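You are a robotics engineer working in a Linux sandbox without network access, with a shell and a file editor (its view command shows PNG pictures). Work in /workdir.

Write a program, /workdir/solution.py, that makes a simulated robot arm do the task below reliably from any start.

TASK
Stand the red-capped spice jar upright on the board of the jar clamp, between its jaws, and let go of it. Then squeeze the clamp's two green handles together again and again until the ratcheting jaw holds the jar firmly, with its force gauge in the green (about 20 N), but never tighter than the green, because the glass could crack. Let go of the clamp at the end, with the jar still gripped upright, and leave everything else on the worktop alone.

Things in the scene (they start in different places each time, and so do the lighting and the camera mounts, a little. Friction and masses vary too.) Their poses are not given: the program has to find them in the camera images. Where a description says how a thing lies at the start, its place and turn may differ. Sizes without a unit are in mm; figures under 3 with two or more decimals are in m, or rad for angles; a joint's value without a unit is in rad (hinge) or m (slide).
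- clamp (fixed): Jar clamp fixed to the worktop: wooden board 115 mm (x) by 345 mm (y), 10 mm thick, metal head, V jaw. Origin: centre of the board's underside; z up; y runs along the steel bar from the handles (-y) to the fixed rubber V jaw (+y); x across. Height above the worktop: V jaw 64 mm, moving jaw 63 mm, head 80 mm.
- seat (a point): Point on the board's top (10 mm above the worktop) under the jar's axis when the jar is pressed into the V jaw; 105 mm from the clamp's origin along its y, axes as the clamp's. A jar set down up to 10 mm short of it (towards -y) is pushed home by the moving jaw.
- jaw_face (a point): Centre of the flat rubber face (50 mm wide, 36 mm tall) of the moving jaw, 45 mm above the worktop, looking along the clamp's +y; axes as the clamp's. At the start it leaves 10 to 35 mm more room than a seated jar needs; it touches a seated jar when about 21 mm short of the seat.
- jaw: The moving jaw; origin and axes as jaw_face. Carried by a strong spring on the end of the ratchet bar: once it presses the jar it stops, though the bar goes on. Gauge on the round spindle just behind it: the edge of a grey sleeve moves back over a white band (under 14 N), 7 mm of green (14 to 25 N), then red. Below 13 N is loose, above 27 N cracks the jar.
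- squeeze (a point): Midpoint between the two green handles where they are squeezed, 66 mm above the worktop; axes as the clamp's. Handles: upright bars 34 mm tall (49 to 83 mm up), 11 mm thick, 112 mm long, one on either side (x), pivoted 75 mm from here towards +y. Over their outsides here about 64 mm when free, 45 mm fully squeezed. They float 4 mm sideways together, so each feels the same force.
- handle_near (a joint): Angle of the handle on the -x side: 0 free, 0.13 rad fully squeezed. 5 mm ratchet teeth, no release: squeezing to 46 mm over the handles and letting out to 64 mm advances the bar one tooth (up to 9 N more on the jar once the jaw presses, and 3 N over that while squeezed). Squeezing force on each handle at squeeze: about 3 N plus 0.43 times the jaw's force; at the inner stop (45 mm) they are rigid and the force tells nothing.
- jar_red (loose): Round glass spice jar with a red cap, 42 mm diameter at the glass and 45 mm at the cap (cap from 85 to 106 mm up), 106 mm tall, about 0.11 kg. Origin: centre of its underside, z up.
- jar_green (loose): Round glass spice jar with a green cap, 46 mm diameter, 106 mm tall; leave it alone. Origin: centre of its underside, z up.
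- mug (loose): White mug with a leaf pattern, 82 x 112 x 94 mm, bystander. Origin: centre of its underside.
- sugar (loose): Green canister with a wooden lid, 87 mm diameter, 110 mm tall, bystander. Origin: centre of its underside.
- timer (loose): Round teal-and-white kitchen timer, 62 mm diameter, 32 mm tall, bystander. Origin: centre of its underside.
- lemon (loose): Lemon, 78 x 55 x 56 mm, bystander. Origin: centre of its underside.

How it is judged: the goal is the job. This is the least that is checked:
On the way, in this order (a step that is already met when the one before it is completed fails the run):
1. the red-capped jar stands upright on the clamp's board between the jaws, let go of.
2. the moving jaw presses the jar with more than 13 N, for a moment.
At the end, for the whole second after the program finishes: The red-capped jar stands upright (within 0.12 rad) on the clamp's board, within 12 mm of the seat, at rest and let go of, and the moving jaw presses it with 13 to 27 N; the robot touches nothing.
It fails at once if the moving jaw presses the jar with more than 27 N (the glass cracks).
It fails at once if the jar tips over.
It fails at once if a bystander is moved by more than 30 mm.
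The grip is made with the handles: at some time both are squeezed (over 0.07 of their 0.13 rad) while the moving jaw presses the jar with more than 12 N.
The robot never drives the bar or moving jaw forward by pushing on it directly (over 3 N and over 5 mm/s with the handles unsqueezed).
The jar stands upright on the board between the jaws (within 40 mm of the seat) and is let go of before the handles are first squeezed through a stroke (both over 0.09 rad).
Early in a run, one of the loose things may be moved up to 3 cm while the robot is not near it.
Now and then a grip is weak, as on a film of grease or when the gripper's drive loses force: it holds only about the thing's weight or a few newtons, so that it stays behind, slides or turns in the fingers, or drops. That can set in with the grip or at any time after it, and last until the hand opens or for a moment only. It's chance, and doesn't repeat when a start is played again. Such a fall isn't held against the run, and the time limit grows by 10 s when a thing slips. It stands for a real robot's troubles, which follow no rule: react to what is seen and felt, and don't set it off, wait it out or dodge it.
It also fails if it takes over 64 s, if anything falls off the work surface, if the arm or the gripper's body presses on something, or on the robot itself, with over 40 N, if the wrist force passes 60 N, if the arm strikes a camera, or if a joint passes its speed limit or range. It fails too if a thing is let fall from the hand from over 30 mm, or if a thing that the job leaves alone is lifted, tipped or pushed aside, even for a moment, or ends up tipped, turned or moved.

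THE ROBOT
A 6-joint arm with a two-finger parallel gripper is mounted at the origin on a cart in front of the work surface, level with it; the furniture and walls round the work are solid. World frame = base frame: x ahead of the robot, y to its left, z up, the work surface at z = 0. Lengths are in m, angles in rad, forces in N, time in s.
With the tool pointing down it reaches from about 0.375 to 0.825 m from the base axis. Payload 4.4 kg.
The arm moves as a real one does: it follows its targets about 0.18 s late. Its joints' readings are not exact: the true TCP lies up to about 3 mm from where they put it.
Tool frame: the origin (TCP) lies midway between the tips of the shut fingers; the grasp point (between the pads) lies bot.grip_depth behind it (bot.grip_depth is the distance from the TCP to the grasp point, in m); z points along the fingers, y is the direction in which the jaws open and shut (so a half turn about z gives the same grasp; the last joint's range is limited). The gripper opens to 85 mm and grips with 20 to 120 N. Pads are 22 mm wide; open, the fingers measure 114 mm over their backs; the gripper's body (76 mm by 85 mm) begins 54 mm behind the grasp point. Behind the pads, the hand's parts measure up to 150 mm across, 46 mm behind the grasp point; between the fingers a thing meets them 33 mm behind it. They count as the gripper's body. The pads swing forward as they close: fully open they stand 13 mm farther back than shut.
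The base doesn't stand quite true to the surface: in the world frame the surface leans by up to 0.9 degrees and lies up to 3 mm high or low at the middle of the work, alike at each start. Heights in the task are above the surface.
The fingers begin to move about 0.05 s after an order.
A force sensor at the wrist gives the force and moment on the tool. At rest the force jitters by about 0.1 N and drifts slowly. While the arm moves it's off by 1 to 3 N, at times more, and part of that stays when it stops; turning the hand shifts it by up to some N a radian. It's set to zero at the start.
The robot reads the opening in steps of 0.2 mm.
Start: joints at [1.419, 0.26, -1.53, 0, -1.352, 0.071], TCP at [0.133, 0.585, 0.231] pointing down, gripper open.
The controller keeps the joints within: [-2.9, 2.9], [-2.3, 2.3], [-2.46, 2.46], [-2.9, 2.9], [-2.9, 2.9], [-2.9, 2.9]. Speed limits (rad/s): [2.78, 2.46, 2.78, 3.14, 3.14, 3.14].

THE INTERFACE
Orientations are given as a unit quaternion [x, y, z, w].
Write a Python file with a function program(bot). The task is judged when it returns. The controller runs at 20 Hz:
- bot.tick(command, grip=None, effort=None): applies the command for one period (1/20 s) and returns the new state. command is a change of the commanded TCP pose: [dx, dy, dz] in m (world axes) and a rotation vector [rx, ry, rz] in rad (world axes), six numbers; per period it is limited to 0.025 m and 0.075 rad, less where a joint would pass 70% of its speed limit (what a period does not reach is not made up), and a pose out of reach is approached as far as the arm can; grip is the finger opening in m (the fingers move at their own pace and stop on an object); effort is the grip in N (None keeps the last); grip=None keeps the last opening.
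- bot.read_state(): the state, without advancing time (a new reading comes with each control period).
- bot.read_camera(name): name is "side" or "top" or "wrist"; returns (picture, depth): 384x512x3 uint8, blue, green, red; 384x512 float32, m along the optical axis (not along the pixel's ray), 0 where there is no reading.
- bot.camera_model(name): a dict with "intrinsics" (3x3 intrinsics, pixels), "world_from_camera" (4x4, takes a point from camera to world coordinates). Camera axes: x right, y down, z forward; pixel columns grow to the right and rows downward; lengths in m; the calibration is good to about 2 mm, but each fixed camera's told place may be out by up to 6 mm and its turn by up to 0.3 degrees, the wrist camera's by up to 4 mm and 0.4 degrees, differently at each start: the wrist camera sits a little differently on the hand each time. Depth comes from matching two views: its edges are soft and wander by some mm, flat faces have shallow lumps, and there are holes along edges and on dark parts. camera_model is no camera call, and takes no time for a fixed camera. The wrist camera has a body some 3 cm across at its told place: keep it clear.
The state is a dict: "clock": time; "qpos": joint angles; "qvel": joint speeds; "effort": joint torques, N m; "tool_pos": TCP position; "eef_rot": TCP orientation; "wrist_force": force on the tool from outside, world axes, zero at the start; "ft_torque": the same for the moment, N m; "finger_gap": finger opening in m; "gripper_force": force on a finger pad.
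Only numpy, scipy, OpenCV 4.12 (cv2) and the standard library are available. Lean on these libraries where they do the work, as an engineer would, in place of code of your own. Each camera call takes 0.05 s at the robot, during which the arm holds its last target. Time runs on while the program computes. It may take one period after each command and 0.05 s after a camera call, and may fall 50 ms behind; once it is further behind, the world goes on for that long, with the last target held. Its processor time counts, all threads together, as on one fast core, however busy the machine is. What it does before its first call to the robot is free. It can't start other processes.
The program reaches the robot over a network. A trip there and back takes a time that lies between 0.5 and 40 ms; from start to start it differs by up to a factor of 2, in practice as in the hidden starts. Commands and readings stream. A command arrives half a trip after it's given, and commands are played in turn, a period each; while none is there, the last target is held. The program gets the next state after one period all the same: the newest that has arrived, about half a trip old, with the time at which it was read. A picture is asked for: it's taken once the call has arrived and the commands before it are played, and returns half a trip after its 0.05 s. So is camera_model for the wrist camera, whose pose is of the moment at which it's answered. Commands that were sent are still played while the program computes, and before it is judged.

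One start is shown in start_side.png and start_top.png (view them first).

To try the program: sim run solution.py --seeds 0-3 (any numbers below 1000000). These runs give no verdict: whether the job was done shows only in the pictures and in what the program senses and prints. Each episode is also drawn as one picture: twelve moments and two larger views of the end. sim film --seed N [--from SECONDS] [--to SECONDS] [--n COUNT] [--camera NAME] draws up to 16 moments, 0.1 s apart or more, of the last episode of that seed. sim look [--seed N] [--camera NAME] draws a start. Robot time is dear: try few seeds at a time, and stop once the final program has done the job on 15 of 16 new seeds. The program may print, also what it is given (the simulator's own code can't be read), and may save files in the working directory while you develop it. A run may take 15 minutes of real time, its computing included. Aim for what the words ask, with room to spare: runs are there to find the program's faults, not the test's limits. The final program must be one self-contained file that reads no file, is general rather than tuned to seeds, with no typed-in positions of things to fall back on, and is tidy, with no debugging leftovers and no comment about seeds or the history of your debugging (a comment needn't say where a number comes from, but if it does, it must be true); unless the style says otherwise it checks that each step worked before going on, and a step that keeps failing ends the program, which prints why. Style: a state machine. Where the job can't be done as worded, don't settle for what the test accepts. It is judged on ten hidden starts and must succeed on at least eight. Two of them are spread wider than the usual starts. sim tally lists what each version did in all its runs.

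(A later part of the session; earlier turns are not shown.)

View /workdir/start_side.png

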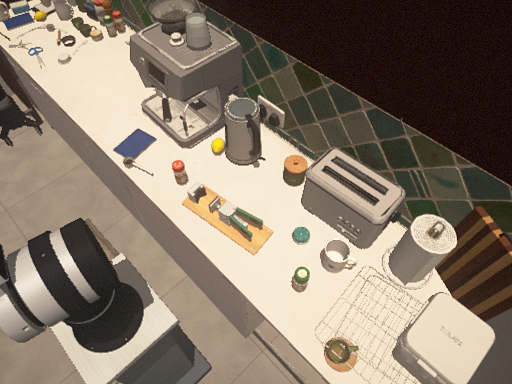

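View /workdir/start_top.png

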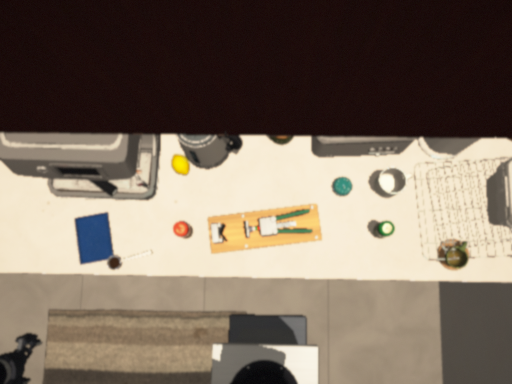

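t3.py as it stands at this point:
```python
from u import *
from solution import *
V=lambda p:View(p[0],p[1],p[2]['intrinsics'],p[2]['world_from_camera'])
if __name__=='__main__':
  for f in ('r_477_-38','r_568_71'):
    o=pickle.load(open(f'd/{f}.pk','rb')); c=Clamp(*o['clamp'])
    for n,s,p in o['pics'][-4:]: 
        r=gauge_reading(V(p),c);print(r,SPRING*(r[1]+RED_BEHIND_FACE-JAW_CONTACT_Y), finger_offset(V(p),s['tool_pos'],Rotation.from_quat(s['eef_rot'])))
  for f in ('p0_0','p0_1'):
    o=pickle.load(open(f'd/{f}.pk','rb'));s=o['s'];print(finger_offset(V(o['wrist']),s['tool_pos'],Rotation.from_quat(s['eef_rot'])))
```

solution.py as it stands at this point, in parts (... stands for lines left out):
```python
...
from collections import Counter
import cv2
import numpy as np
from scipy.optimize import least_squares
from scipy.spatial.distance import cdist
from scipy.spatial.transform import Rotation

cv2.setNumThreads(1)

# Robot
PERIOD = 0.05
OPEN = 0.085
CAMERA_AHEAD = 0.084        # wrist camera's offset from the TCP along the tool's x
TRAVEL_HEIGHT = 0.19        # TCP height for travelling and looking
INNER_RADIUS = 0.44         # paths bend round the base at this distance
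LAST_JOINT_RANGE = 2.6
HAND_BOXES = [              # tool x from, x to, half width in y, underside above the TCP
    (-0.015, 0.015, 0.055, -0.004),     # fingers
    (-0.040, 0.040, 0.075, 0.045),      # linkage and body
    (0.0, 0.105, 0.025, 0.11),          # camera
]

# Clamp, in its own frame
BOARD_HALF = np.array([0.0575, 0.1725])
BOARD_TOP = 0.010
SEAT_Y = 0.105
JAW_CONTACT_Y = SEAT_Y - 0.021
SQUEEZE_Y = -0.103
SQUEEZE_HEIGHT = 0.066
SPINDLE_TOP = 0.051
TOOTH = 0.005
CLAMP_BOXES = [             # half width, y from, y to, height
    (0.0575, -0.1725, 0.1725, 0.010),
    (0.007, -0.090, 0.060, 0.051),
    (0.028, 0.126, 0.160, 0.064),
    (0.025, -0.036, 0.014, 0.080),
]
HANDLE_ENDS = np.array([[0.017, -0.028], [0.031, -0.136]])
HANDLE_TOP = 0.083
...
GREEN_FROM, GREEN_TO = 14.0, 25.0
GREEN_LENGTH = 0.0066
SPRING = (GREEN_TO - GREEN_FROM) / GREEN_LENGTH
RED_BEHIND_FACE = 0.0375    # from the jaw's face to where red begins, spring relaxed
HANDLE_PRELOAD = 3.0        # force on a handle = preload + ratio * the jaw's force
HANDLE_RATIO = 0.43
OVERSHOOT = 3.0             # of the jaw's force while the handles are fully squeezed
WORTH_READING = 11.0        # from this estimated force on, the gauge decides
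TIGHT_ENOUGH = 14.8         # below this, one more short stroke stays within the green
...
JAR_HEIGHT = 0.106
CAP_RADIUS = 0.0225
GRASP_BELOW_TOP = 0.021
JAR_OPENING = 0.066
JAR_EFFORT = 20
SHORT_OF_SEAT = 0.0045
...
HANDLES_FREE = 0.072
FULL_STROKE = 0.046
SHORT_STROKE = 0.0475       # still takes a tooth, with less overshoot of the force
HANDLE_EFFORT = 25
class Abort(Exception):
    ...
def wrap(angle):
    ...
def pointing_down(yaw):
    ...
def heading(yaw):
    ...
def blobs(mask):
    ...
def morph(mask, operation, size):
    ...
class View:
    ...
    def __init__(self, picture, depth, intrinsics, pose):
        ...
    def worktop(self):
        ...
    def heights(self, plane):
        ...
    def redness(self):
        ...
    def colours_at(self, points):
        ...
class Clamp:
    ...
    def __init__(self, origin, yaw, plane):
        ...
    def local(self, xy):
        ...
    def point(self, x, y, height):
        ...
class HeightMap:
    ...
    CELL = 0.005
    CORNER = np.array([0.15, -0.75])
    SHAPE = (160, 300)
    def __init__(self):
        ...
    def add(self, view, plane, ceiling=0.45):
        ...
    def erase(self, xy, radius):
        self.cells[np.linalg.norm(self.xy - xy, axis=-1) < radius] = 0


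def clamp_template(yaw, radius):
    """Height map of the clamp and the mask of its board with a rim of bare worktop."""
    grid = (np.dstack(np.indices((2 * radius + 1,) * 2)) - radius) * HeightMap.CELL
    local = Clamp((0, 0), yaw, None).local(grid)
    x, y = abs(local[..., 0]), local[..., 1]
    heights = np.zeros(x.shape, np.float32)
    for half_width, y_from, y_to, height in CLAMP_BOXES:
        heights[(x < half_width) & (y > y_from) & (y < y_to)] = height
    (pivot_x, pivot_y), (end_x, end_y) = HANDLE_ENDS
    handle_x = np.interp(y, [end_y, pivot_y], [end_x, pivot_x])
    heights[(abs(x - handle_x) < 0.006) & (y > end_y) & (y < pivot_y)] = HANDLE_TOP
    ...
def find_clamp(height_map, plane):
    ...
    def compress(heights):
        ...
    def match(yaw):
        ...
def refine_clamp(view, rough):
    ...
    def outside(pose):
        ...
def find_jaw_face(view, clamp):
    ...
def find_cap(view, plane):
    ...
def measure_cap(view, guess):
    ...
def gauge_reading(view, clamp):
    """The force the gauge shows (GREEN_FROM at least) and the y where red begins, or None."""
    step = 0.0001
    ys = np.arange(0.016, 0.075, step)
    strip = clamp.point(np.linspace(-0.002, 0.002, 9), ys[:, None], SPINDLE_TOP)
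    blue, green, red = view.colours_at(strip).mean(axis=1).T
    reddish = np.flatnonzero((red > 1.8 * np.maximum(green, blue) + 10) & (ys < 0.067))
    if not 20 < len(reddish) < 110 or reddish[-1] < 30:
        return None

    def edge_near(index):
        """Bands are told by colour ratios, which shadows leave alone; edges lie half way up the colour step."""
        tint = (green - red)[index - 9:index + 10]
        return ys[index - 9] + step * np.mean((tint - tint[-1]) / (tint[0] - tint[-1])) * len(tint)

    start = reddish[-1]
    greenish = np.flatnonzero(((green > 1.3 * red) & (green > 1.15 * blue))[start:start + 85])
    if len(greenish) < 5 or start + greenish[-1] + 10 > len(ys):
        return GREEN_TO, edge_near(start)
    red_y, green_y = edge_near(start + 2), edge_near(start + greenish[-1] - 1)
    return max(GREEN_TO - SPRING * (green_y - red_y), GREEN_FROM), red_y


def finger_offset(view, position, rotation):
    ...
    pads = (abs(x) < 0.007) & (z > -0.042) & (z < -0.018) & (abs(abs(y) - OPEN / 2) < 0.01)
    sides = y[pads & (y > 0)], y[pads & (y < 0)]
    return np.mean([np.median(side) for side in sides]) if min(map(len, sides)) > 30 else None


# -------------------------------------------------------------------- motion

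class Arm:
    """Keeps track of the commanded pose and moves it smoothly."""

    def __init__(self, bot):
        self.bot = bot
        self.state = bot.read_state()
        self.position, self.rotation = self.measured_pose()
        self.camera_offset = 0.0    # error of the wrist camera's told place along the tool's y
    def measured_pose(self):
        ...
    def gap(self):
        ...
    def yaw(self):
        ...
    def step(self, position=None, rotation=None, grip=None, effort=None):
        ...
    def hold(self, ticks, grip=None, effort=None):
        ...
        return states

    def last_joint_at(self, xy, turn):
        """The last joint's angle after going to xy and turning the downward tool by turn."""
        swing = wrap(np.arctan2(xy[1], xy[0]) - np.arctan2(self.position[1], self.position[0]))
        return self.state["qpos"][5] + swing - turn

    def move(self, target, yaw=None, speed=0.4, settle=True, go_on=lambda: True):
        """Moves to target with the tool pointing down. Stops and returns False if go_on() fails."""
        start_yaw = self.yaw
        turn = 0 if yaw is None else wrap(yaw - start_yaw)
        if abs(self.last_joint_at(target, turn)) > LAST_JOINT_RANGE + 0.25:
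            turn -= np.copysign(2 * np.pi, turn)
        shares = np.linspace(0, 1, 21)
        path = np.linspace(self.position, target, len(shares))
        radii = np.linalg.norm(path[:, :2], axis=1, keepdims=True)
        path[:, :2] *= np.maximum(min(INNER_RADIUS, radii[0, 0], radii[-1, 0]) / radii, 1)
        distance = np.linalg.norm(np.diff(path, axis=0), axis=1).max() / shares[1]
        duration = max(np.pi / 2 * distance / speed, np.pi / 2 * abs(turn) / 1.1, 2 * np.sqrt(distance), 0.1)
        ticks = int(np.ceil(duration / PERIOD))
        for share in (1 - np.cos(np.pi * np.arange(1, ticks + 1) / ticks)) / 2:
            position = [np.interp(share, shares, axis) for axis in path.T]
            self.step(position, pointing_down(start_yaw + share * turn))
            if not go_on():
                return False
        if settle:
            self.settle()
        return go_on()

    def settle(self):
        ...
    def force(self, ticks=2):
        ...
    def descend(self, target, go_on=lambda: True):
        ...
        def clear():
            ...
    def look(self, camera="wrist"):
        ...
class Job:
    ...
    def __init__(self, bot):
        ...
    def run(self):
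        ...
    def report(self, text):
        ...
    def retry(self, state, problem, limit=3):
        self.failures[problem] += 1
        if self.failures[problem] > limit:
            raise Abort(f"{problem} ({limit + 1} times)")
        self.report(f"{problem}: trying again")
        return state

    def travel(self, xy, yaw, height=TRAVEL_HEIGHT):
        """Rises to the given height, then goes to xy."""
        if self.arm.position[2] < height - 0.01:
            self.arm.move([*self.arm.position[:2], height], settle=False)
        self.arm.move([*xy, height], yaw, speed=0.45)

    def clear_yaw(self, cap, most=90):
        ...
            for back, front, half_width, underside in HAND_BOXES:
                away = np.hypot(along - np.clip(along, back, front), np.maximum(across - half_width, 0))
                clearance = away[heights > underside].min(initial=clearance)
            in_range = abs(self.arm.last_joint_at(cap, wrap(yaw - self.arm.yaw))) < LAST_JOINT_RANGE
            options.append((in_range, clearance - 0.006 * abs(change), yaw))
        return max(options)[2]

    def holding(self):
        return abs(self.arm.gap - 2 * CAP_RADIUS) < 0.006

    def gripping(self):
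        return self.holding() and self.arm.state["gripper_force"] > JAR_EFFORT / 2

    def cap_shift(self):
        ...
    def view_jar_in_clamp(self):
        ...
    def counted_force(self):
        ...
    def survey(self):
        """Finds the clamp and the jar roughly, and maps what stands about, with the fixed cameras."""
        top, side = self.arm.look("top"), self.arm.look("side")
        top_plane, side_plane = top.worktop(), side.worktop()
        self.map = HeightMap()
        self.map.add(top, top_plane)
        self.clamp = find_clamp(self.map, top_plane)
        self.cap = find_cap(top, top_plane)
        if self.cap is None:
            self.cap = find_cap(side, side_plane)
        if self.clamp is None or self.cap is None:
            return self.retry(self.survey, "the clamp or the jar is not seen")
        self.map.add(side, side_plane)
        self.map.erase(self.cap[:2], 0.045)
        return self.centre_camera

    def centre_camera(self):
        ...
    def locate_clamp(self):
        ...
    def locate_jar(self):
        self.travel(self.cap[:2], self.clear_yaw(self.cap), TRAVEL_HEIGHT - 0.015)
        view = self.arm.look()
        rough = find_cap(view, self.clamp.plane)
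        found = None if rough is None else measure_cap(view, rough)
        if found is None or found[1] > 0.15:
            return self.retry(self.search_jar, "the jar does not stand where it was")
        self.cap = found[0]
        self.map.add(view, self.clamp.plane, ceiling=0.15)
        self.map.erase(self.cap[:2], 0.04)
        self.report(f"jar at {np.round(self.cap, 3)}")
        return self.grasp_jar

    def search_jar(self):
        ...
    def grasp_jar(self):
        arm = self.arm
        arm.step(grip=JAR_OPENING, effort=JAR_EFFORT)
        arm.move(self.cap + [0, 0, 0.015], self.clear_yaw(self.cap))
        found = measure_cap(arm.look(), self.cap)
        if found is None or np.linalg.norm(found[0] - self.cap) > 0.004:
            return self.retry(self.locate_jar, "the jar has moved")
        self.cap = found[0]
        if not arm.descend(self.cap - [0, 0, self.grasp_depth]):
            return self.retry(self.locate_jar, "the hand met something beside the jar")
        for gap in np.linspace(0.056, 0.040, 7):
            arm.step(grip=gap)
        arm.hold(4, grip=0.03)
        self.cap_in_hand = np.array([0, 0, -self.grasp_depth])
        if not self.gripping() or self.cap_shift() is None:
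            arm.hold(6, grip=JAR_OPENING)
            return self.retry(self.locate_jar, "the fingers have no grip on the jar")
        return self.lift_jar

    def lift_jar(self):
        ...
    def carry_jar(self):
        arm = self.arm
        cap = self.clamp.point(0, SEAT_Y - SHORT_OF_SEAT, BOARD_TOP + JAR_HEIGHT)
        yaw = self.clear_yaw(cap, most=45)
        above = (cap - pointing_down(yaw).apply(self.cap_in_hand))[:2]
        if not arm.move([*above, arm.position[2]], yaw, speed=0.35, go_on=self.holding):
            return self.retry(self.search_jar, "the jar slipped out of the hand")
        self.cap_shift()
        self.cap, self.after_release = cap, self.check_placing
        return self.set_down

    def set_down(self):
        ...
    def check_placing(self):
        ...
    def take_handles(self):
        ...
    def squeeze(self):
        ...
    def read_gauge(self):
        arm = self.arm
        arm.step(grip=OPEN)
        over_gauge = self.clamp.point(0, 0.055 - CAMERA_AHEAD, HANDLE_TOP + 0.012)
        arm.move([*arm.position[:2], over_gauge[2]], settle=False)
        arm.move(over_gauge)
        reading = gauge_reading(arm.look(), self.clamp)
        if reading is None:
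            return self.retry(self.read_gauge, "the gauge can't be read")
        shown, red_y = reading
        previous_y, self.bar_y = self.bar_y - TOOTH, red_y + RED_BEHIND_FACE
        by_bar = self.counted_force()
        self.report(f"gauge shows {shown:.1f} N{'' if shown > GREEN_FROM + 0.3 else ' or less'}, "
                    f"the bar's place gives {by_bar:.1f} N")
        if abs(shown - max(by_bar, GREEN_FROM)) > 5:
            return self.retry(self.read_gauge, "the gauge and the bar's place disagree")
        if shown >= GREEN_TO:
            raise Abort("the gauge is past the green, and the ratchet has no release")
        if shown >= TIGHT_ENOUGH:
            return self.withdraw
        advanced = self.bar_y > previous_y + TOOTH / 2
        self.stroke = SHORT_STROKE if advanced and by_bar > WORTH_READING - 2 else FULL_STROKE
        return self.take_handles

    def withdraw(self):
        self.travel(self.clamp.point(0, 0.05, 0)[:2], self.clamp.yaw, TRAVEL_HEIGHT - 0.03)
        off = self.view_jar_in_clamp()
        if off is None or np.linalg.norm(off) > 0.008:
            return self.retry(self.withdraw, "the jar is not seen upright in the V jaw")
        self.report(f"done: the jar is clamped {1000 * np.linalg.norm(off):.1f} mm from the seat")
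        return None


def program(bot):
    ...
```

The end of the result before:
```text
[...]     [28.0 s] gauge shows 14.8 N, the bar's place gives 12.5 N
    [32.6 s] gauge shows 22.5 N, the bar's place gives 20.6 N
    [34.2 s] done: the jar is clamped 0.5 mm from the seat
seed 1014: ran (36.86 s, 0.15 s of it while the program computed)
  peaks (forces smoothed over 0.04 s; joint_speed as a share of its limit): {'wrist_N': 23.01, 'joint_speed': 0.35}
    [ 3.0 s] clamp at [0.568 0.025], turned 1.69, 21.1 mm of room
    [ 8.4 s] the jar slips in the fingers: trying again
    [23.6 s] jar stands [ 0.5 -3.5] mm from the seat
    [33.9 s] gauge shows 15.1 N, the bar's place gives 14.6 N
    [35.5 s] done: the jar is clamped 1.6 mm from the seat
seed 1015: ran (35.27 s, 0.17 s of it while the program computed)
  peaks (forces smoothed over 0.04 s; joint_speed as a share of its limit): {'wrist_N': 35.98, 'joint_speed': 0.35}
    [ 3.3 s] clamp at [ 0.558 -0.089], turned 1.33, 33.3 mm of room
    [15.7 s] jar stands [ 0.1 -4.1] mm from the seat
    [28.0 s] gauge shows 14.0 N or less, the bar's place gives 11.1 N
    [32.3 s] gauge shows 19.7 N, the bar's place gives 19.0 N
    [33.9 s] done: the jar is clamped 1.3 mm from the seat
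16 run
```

```bash
cd /workdir; grep -A8 "seed 1003:" v1.txt; grep -A12 "seed 1006:" v1.txt; grep "1003 drawn" v1.txt; sim film --seed 1003 --from 4.5 --to 8.2 --n 6 --camera top; cp $(grep "1003 drawn" v1.txt | sed 's/.*picture: //') m.png; cp $(ls -t pics/part*1003.png | head -1) m2.png
```

View /workdir/m.png

View /workdir/m2.png

```text
seed 1003: stopped at 8.18 s: the arm or the gripper's body pressed on something with over 40 N (gripper body on espresso_machine_c14) (8.18 s, 0.16 s of it while the program computed)
  peaks (forces smoothed over 0.04 s; joint_speed as a share of its limit): {'wrist_N': 42.79, 'joint_speed': 0.37}
  printed:
    [ 3.2 s] clamp at [ 0.451 -0.055], turned 1.68, 14.3 mm of room
    [ 5.9 s] jar at [0.538 0.357 0.103]
seed 1004: ran (36.22 s, 0.15 s of it while the program computed)
  peaks (forces smoothed over 0.04 s; joint_speed as a share of its limit): {'wrist_N': 22.6, 'joint_speed': 0.35}
  printed:
    [ 3.1 s] clamp at [0.615 0.055], turned 1.73, 31.2 mm of room
seed 1006: ran (52.38 s, 0.15 s of it while the program computed)
  peaks (forces smoothed over 0.04 s; joint_speed as a share of its limit): {'wrist_N': 32.43, 'joint_speed': 0.36}
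  printed:
    [ 3.1 s] clamp at [ 0.508 -0.073], turned 1.40, 30.2 mm of room
    [ 4.8 s] jar at [ 0.403 -0.271  0.103]
    [ 9.4 s] the jar slips in the fingers: trying again
    [13.5 s] jar at [ 0.403 -0.27   0.104]
    [17.8 s] the jar slips in the fingers: trying again
    [21.9 s] jar at [ 0.402 -0.269  0.104]
    [32.8 s] jar stands [-0.3 -4.9] mm from the seat
    [36.0 s] stroke 1: to 46.0 mm, jaw force felt 0.0 N, by tooth count 0.0 N
    [37.0 s] stroke 2: to 46.0 mm, jaw force felt 0.0 N, by tooth count 0.0 N
    [38.1 s] stroke 3: to 46.0 mm, jaw force felt 0.0 N, by tooth count 0.0 N
seed 1003 drawn, picture: /workdir/pics/film_70_1003.png
picture: /workdir/pics/part_2_1003.png
```

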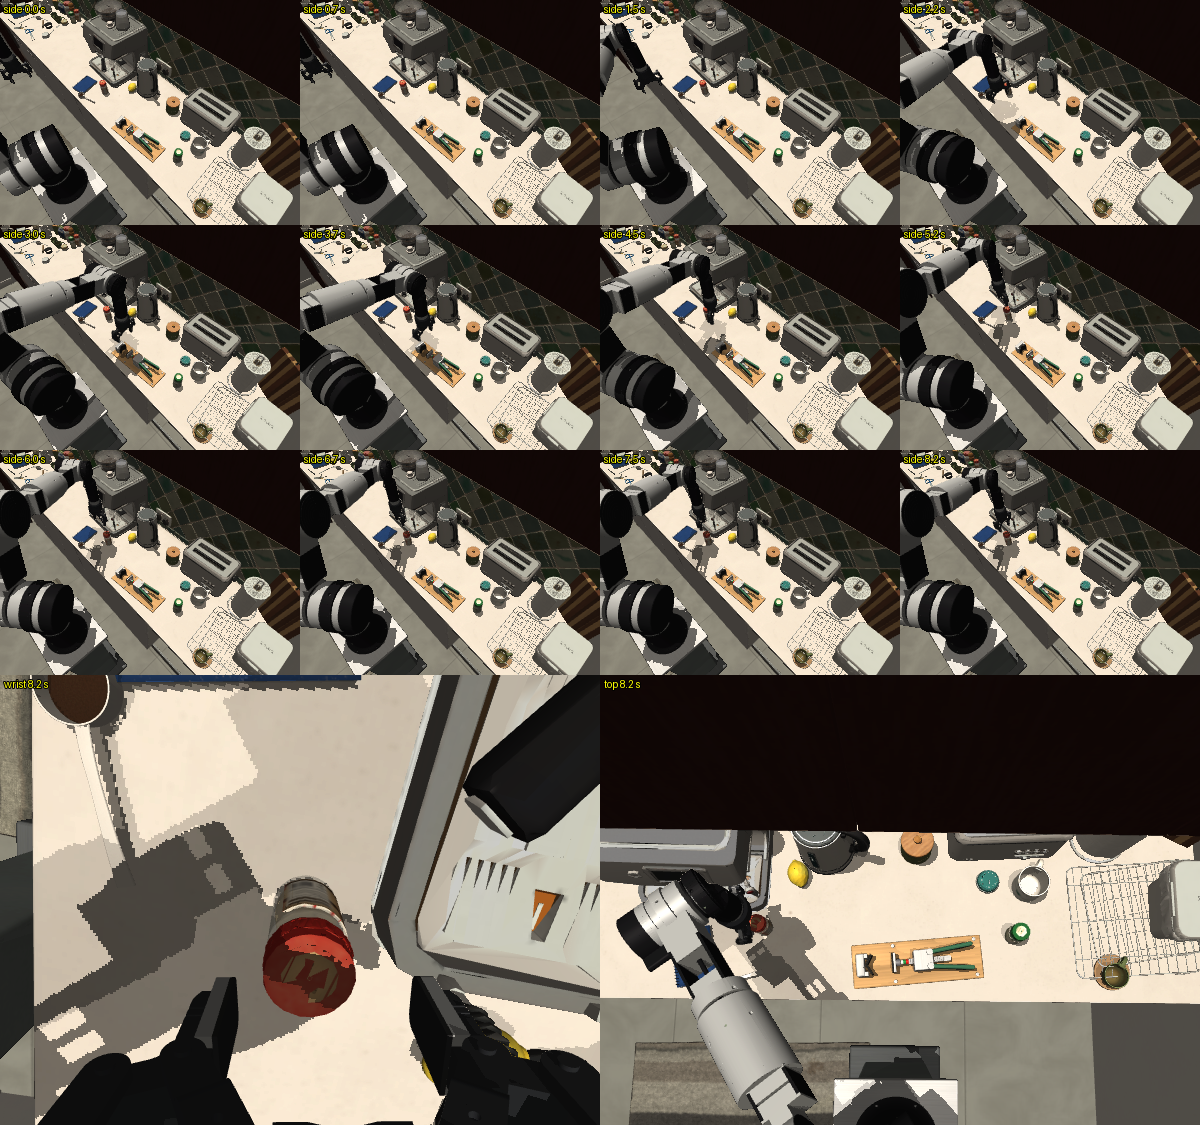

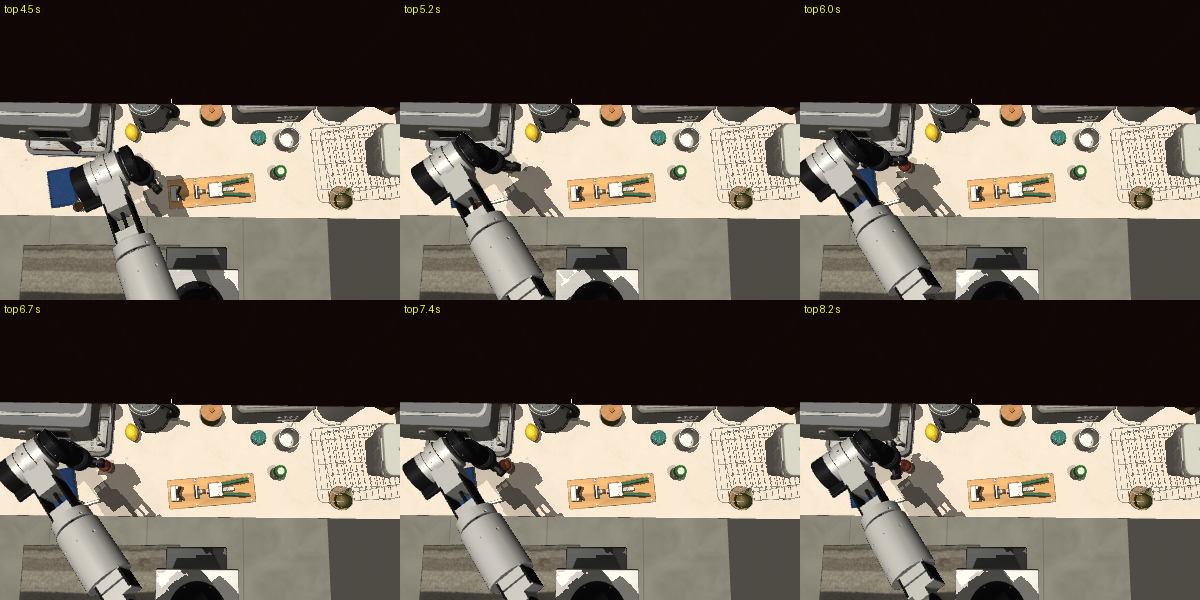

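```bash
cd /workdir; (cat solution.py rec.py; echo "Job.grasp_jar=lambda s: print('yaw',s.arm.yaw,s.clear_yaw(s.cap),s.arm.state['qpos'])") > dev.py; sim run dev.py --seeds 1003; cat > t5.py <<'E'
from t3 import *
import glob
o=pickle.load(open(glob.glob('d/r_45[01]_-5[45].pk')[0],'rb'));c=Clamp(*o['clamp'])
cap=np.array([.538,.357,.103]);T=[]
for i,ceil in ((0,.45),(1,.45),(4,.15)):
    v=V(o['pics'][i][2]);m=HeightMap();m.add(v,v.worktop(),ceil)
    r,cc=np.round((cap[:2]-m.CORNER)/m.CELL).astype(int);w=m.cells[r-35:r+36,cc-35:cc+36][::-1,::-1]
    im=cv2.resize(cv2.applyColorMap(np.clip(w/.3*255,0,255).astype(np.uint8),cv2.COLORMAP_TURBO),None,fx=7,fy=7,interpolation=0)
    for rr in (55,85,105):cv2.circle(im,(248,248),int(rr*1.4),(255,255,255))
    T.append(im)
p=o['pics'][4][2];t=o['pics'][0][2][0][115:260,40:220];s=o['pics'][1][2][0][50:200,110:270]
cv2.imwrite('m.png',np.vstack([np.hstack(T),np.hstack([cv2.resize(x,(497,400)) for x in (t,s,p[0])])]))
E
python3 t5.py
```

View /workdir/m.png

```text
seed 1003: ran (7.29 s, 0.15 s of it while the program computed)
  peaks (forces smoothed over 0.04 s; joint_speed as a share of its limit): {'wrist_N': 0.73, 'joint_speed': 0.37}
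  printed:
    [ 3.2 s] clamp at [ 0.451 -0.055], turned 1.68, 14.6 mm of room
    [ 5.9 s] jar at [0.538 0.357 0.103]
    yaw -3.034483829473897 1.6779051509107934 [ 0.6986  0.437  -1.4218  0.0013 -1.2843 -2.5493]
    d/r_451_-54.pk
seed 1003 drawn, picture: /workdir/pics/film_71_1003.png
1 run
```

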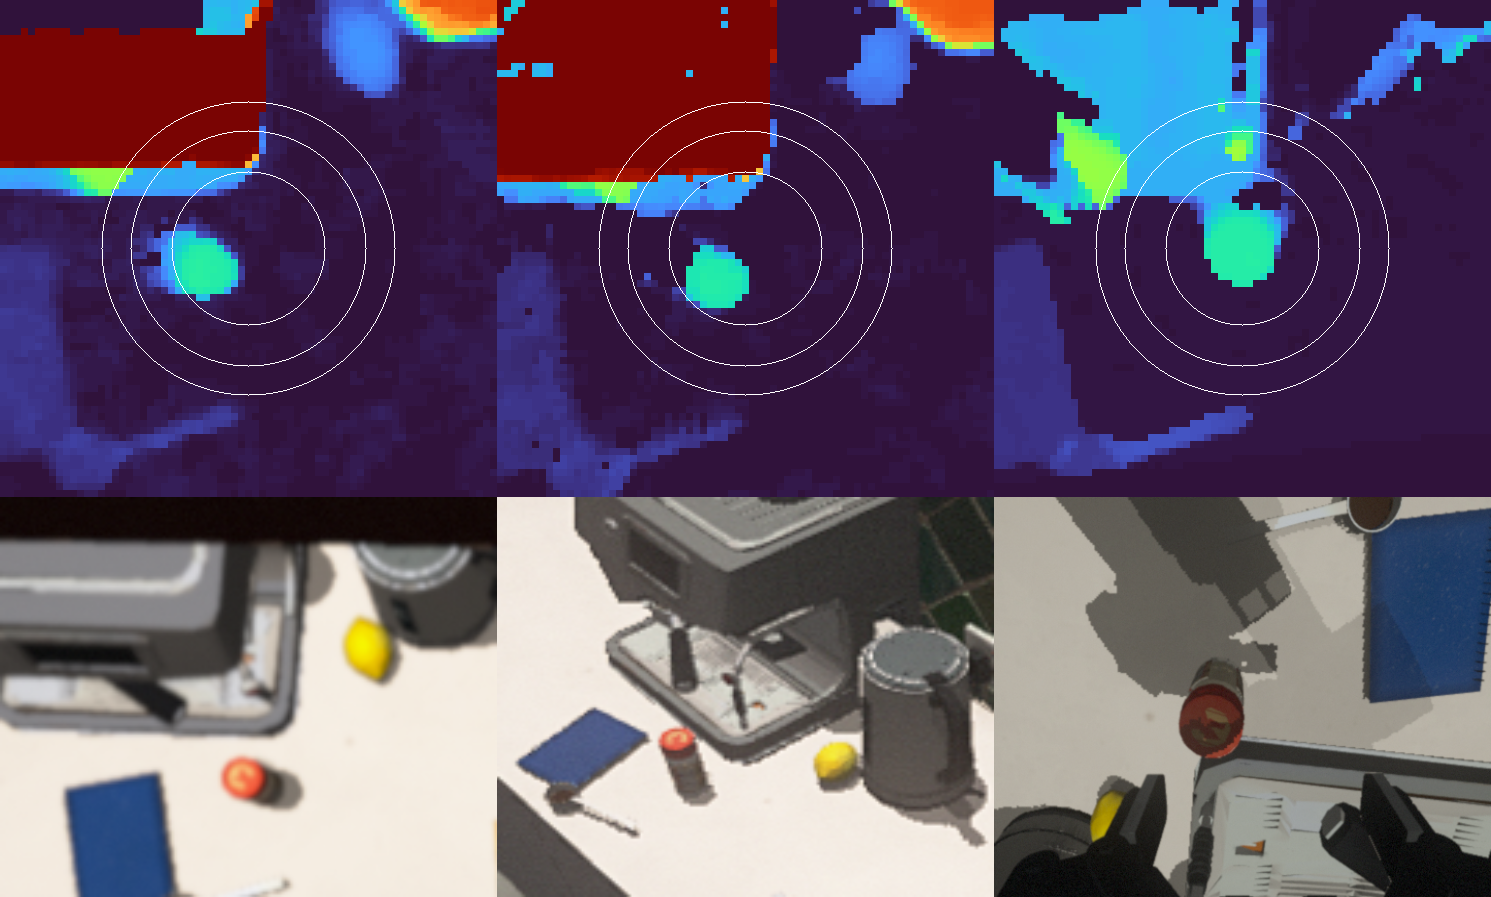

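```bash
cd /workdir; sim film --seed 1006 --from 7.4 --to 10.4 --n 8 --camera wrist; sim film --seed 1006 --from 16 --to 18.8 --n 8 --camera wrist; python3 -c "
import cv2,glob,numpy as np
cv2.imwrite('m.png',np.vstack([cv2.imread(f) for f in sorted(glob.glob('pics/part_*_1006.png'))]))"
python3 - <<'E'
s=open('solution.py').read()
def between(a,b,new):
    global s
    i=s.index(a); j=s.index(b,i); s=s[:i]+new+s[j:]
def rep(a,b):
    global s
    assert a in s,a; s=s.replace(a,b)
between("HAND_BOXES = [","# Clamp, in",'''HAND_BOXES = [              # tool x from, x to, half width in y, underside above the TCP
    (-0.015, 0.015, 0.055, -0.004),     # fingers
    (-0.025, 0.025, 0.075, 0.045),      # linkage
    (-0.040, 0.040, 0.045, 0.065),      # body
    (0.0, 0.105, 0.025, 0.11),          # camera
]
AMPLE_CLEARANCE = 0.025

''')
rep('''        self.cells[np.linalg.norm(self.xy - xy, axis=-1) < radius] = 0
''','''        self.cells[np.linalg.norm(self.xy - xy, axis=-1) < radius] = 0

    def clearance(self, position, yaw):
        """Sideways room round the downward hand, up to AMPLE_CLEARANCE; negative where it would overlap."""
        row, col = np.round((position[:2] - self.CORNER) / self.CELL).astype(int)
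        window = np.s_[max(row - 28, 0):max(row + 29, 0), max(col - 28, 0):max(col + 29, 0)]
        offsets, heights = self.xy[window] - position[:2], self.cells[window] - position[2]
        room = AMPLE_CLEARANCE
        for back, front, half_width, underside in HAND_BOXES:
            tall = offsets[heights > underside]
            along, across = tall @ heading(yaw), tall @ heading(yaw + np.pi / 2)
            room = np.maximum.reduce([back - along, along - front, abs(across) - half_width]).min(initial=room)
        return room
''')
between("    def move(self","        distance = np",'''    def path(self, start, target):
        """Points on the line from start to target, bent outwards where it comes too near the base."""
        points = np.linspace(start, target, 21)
        radii = np.linalg.norm(points[:, :2], axis=1, keepdims=True)
        points[:, :2] *= np.maximum(min(INNER_RADIUS, radii[0, 0], radii[-1, 0]) / radii, 1)
        return points

    def turn_to(self, xy, yaw):
        """The turn that brings the tool to yaw at xy within the last joint's range."""
        turn = wrap(yaw - self.yaw)
        if abs(self.last_joint_at(xy, turn)) > LAST_JOINT_RANGE + 0.25:
            turn -= np.copysign(2 * np.pi, turn)
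        return turn

    def move(self, target, yaw=None, speed=0.4, settle=True, go_on=lambda: True):
        """Moves to target with the tool pointing down. Stops and returns False if go_on() fails."""
        start_yaw = self.yaw
        turn = 0 if yaw is None else self.turn_to(target, yaw)
        path = bent_line(self.position, target)
        shares = np.linspace(0, 1, len(path))
''')
i=s.index("    def path(self"); j=s.index("    def turn_to")
fn=s[i:j]; s=s[:i]+s[j:]
fn="\n".join(l[4:] for l in fn.replace("def path(self, ","def bent_line(").split("\n"))
rep("class Arm:",fn+"\nclass Arm:")
between("    def travel(self","    def holding",'''    def travel(self, xy, yaw, height=TRAVEL_HEIGHT, speed=0.45, go_on=lambda: True):
        """Rises to the given height and goes to xy, drawing back towards the base if the hand needs the room."""
        arm = self.arm
        if arm.position[2] < height - 0.01:
            arm.move([*arm.position[:2], height], settle=False)
        start, goal = arm.position, np.r_[xy, height]
        yaws = np.linspace(arm.yaw, arm.yaw + arm.turn_to(xy, yaw), 21)

        def drawn_back(point, distance):
            radius = np.linalg.norm(point[:2])
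            return np.r_[point[:2] * np.clip(INNER_RADIUS, radius - distance, radius) / radius, point[2]]

        def score(distance):
            line = bent_line(drawn_back(start, distance), drawn_back(goal, distance))
            return min(map(self.map.clearance, line, yaws)) - 0.03 * distance

        distance = max((0, 0.05, 0.1), key=score)
        stops = [(drawn_back(start, distance), None), (drawn_back(goal, distance), yaw)] if distance else []
        return (all(arm.move(stop, stop_yaw, speed, False, go_on) for stop, stop_yaw in stops)
                and arm.move(goal, yaw, speed, True, go_on))

    def clear_yaw(self, cap, preferred, most=120):
        """The hand's turn nearest the preferred one that keeps it clear of the neighbours of a jar at cap."""
        def score(change):
            yaw = preferred + change
            in_range = abs(self.arm.last_joint_at(cap, wrap(yaw - self.arm.yaw))) < LAST_JOINT_RANGE
            return in_range, self.map.clearance(cap - [0, 0, self.grasp_depth], yaw) - 0.004 * abs(change)

        return preferred + max(np.radians(np.arange(-most, most + 1, 10)), key=score)

''')
rep("self.clear_yaw(self.cap), TRAVEL_HEIGHT - 0.015)","self.clear_yaw(self.cap, self.clamp.yaw), LOOK_HEIGHT)")
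rep("self.clamp.yaw, TRAVEL_HEIGHT - 0.03)","self.clamp.yaw, LOOK_HEIGHT)")
rep("TRAVEL_HEIGHT = 0.19        # TCP height for travelling and looking\n","TRAVEL_HEIGHT = 0.19        # TCP heights for travelling and for looking at the jar\nLOOK_HEIGHT = 0.175\n")
rep('''        arm.move(self.cap + [0, 0, 0.015], self.clear_yaw(self.cap))
''','''        self.travel(self.cap[:2], self.clear_yaw(self.cap, arm.yaw), LOOK_HEIGHT)
        arm.move(self.cap + [0, 0, 0.015])
''')
rep("self.clear_yaw(cap, most=45)","self.clear_yaw(cap, self.clamp.yaw, most=50)")
rep("if not arm.move([*above, arm.position[2]], yaw, speed=0.35, go_on=self.holding):","if not self.travel(above, yaw, arm.position[2], speed=0.35, go_on=self.holding):")
rep("        self.map.erase(self.cap[:2], 0.045)\n","        self.map.erase(self.cap[:2], 0.045)\n        self.map.erase(self.arm.position[:2], 0.2)\n")
rep('''        if shown >= GREEN_TO:
            raise Abort("the gauge is past the green, and the ratchet has no release")
''','''        if shown >= GREEN_TO:
            raise Abort("no green is left on the gauge, and the ratchet has no release")
''')
rep("abs(turn) / 1.1","abs(turn) / 1.3")
open('solution.py','w').write(s)
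E
python3 - <<'E'
from t3 import *
import time
o=pickle.load(open('d/r_451_-54.pk','rb'));m=HeightMap()
for i,ceil in ((0,.45),(1,.45)):
    v=V(o['pics'][i][2]);m.add(v,v.worktop(),ceil)
m.erase(np.array([.525,.385]),.045);v=V(o['pics'][4][2]);m.add(v,v.worktop(),.15);m.erase(np.array([.538,.357]),.04)
t=time.process_time();print([(d,round(1000*m.clearance(np.array([.538,.357,.063]),np.radians(d)))) for d in range(0,220,10)],time.process_time()-t)
# gauge at the tight end, in the blurriest recordings
for f in ('r_529_73','r_543_46'):
    o=pickle.load(open(f'd/{f}.pk','rb'));c=Clamp(*o['clamp']);v=V(o['pics'][-2][2]);y=gauge_reading(v,c)[1]
    print(v.colours_at(c.point(np.linspace(-.002,.002,9),y+np.arange(-.002,.004,.0004)[:,None],SPINDLE_TOP)).mean(1).T.round())
E
```

View /workdir/m.png

```text
picture: /workdir/pics/part_3_1006.png
picture: /workdir/pics/part_4_1006.png
[(0, -23), (10, -25), (20, -25), (30, -25), (40, -25), (50, -23), (60, -16), (70, -17), (80, -18), (90, -23), (100, -22), (110, -17), (120, -14), (130, -11), (140, -10), (150, -2), (160, 2), (170, 5), (180, 12), (190, 11), (200, 8), (210, 3)] 0.002961170999999929
[[15. 13. 15. 15. 16. 19. 23. 24. 22. 25. 21. 24. 29. 34. 38.]
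 [29. 28. 29. 31. 36. 44. 52. 54. 53. 53. 47. 39. 37. 39. 43.]
 [78. 78. 78. 78. 74. 61. 48. 42. 40. 39. 34. 32. 37. 43. 46.]]
[[11. 11. 12. 13. 12. 15. 23. 21. 19. 21. 26. 31. 37. 37. 36.]
 [22. 23. 23. 23. 26. 36. 50. 49. 48. 47. 43. 40. 44. 44. 44.]
 [77. 76. 76. 74. 67. 52. 36. 30. 27. 30. 35. 41. 48. 48. 48.]]
```

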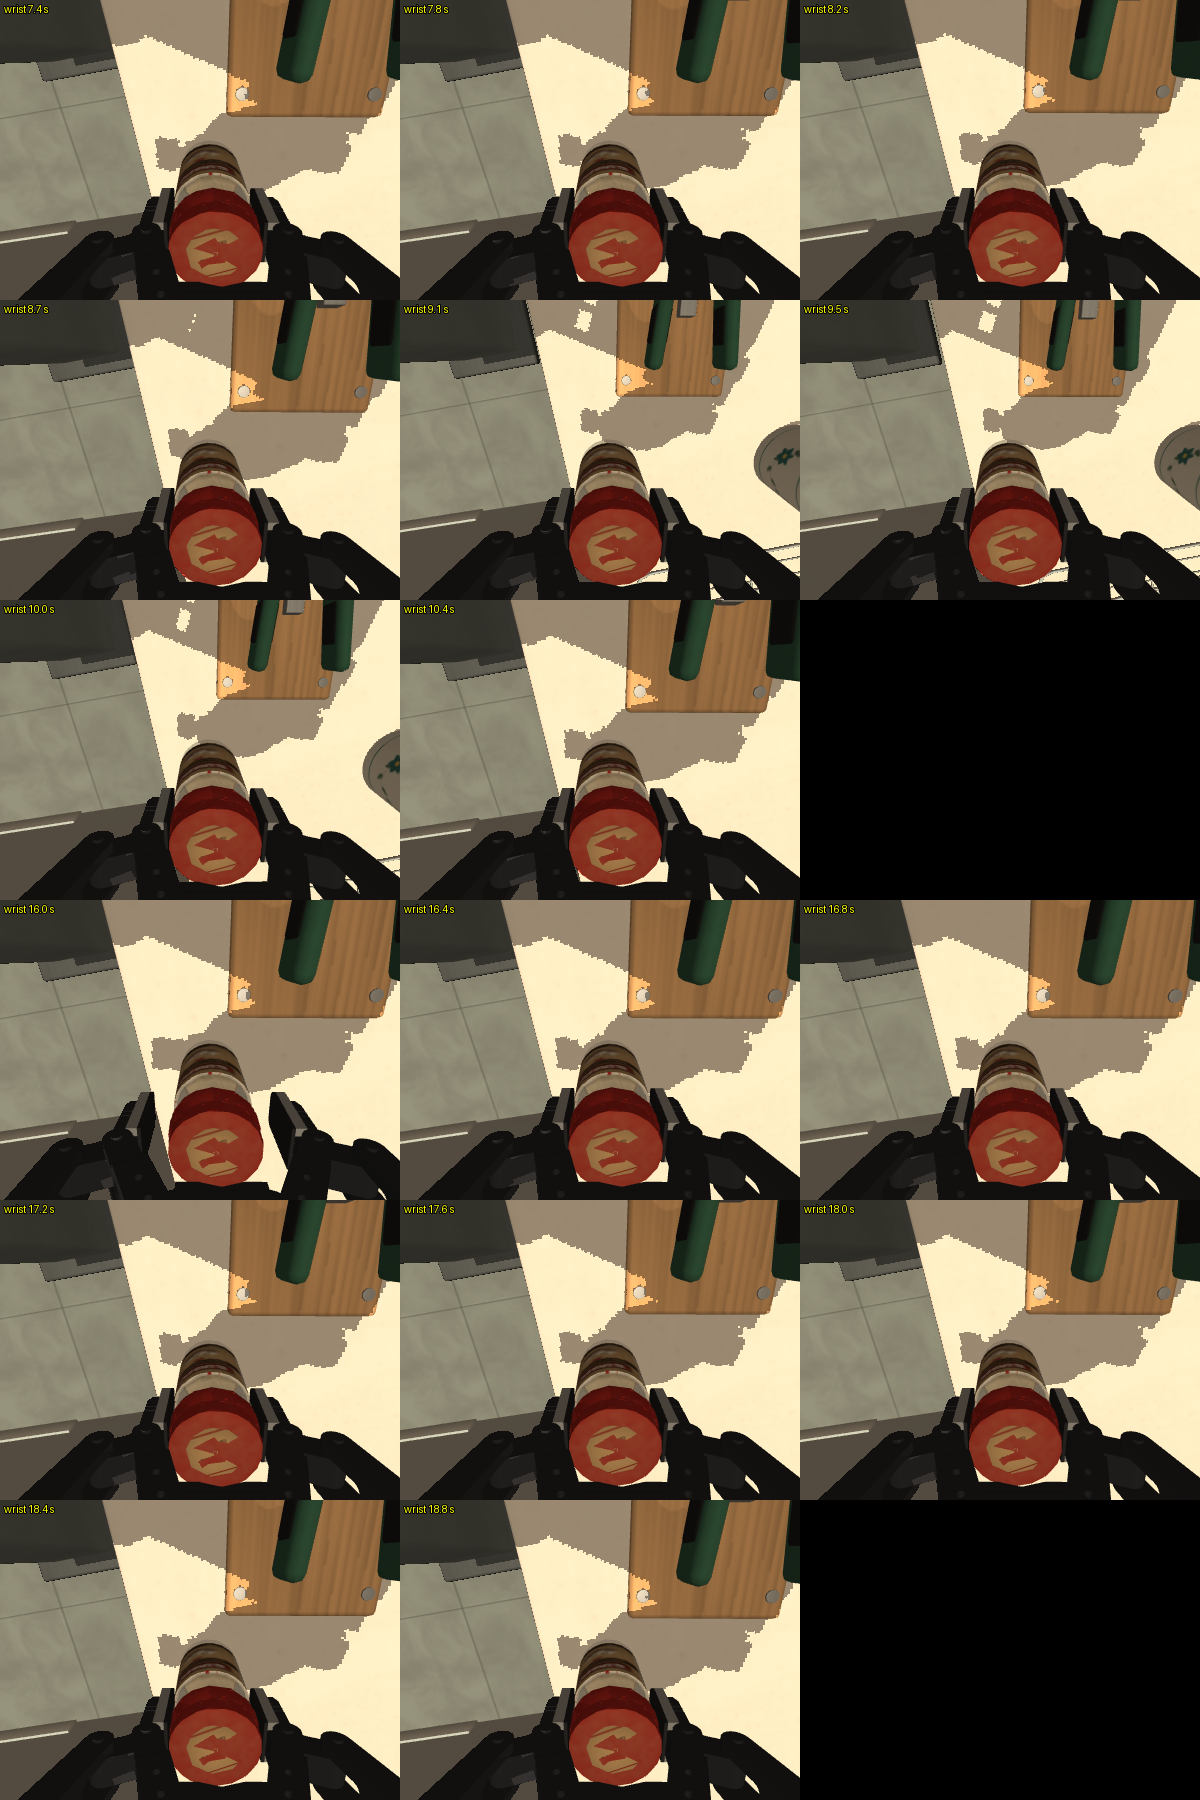

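```bash
cd /workdir; sed -i 's/(green > 1.3 \* red) & (green > 1.15 \* blue)/(green > 1.12 * red) \& (green > 1.3 * blue)/' solution.py; (cat solution.py rec.py; cat <<'E'
_cs=Job.cap_shift
def _c(s):
    r=_cs(s); print('shift',r,s.cap_in_hand,s.arm.state['gripper_force']); return r
Job.cap_shift=_c
Job.take_handles=lambda s:None
E
) > dev.py; for s in 1003 1006 1014; do sim run dev.py --seeds $s; done
```

```text
seed 1003: ran (22.0 s, 0.16 s of it while the program computed)
  peaks (forces smoothed over 0.04 s; joint_speed as a share of its limit): {'wrist_N': 11.82, 'joint_speed': 0.37}
  printed:
    [ 3.2 s] clamp at [ 0.451 -0.055], turned 1.68, 14.3 mm of room
    [ 6.5 s] jar at [0.539 0.357 0.103]
    shift 0.0013275175425101796 [ 0.0004  0.0001 -0.0384] 20.598765013273805
    shift 0.000190978403837494 [ 0.0005 -0.     -0.0385] 20.602156464010477
    shift 0.0006606461415741854 [ 0.001   0.0004 -0.0384] 20.60744076501578
    shift 0.000556057248285299 [ 0.0007 -0.0001 -0.0385] 20.596247417852283
    [20.6 s] jar stands [-0.8 -4.2] mm from the seat
    d/r_451_-54.pk
seed 1003 drawn, picture: /workdir/pics/film_72_1003.png
1 run
seed 1006: ran (17.42 s, 0.16 s of it while the program computed)
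  peaks (forces smoothed over 0.04 s; joint_speed as a share of its limit): {'wrist_N': 25.81, 'joint_speed': 0.36}
  printed:
    [ 3.1 s] clamp at [ 0.508 -0.073], turned 1.40, 30.4 mm of room
    [ 4.8 s] jar at [ 0.403 -0.271  0.103]
    shift 0.00126692502534415 [ 0.0007  0.0003 -0.0387] 19.517276894766837
    shift 0.000569064979412075 [ 0.0004  0.0008 -0.0389] 20.539234117604792
    shift 0.0005667882680647077 [ 0.0005  0.0003 -0.0386] 20.554590134415776
    shift 0.00023858286435076264 [ 0.0004  0.0005 -0.0386] 20.5560164549388
    [16.0 s] jar stands [-0.9 -5. ] mm from the seat
    d/r_508_-73.pk
seed 1006 drawn, picture: /workdir/pics/film_73_1006.png
1 run
seed 1014: ran (18.16 s, 0.16 s of it while the program computed)
  peaks (forces smoothed over 0.04 s; joint_speed as a share of its limit): {'wrist_N': 8.69, 'joint_speed': 0.35}
  printed:
    [ 3.0 s] clamp at [0.568 0.025], turned 1.69, 21.3 mm of room
    [ 4.6 s] jar at [ 0.513 -0.184  0.109]
    shift 0.0015966994370737874 [-0.0003 -0.     -0.0381] 19.614856236730702
    shift 0.00016816764745475527 [-0.0002 -0.     -0.0382] 20.54421142442152
    shift 0.000133836955686094 [-0.0001  0.     -0.0381] 20.562849884445313
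    shift 0.0003324123067984488 [-0.0001 -0.0003 -0.0381] 20.564296651573386
    [16.8 s] jar stands [-0.  -4.2] mm from the seat
    d/r_567_25.pk
seed 1014 drawn, picture: /workdir/pics/film_74_1014.png
1 run
```

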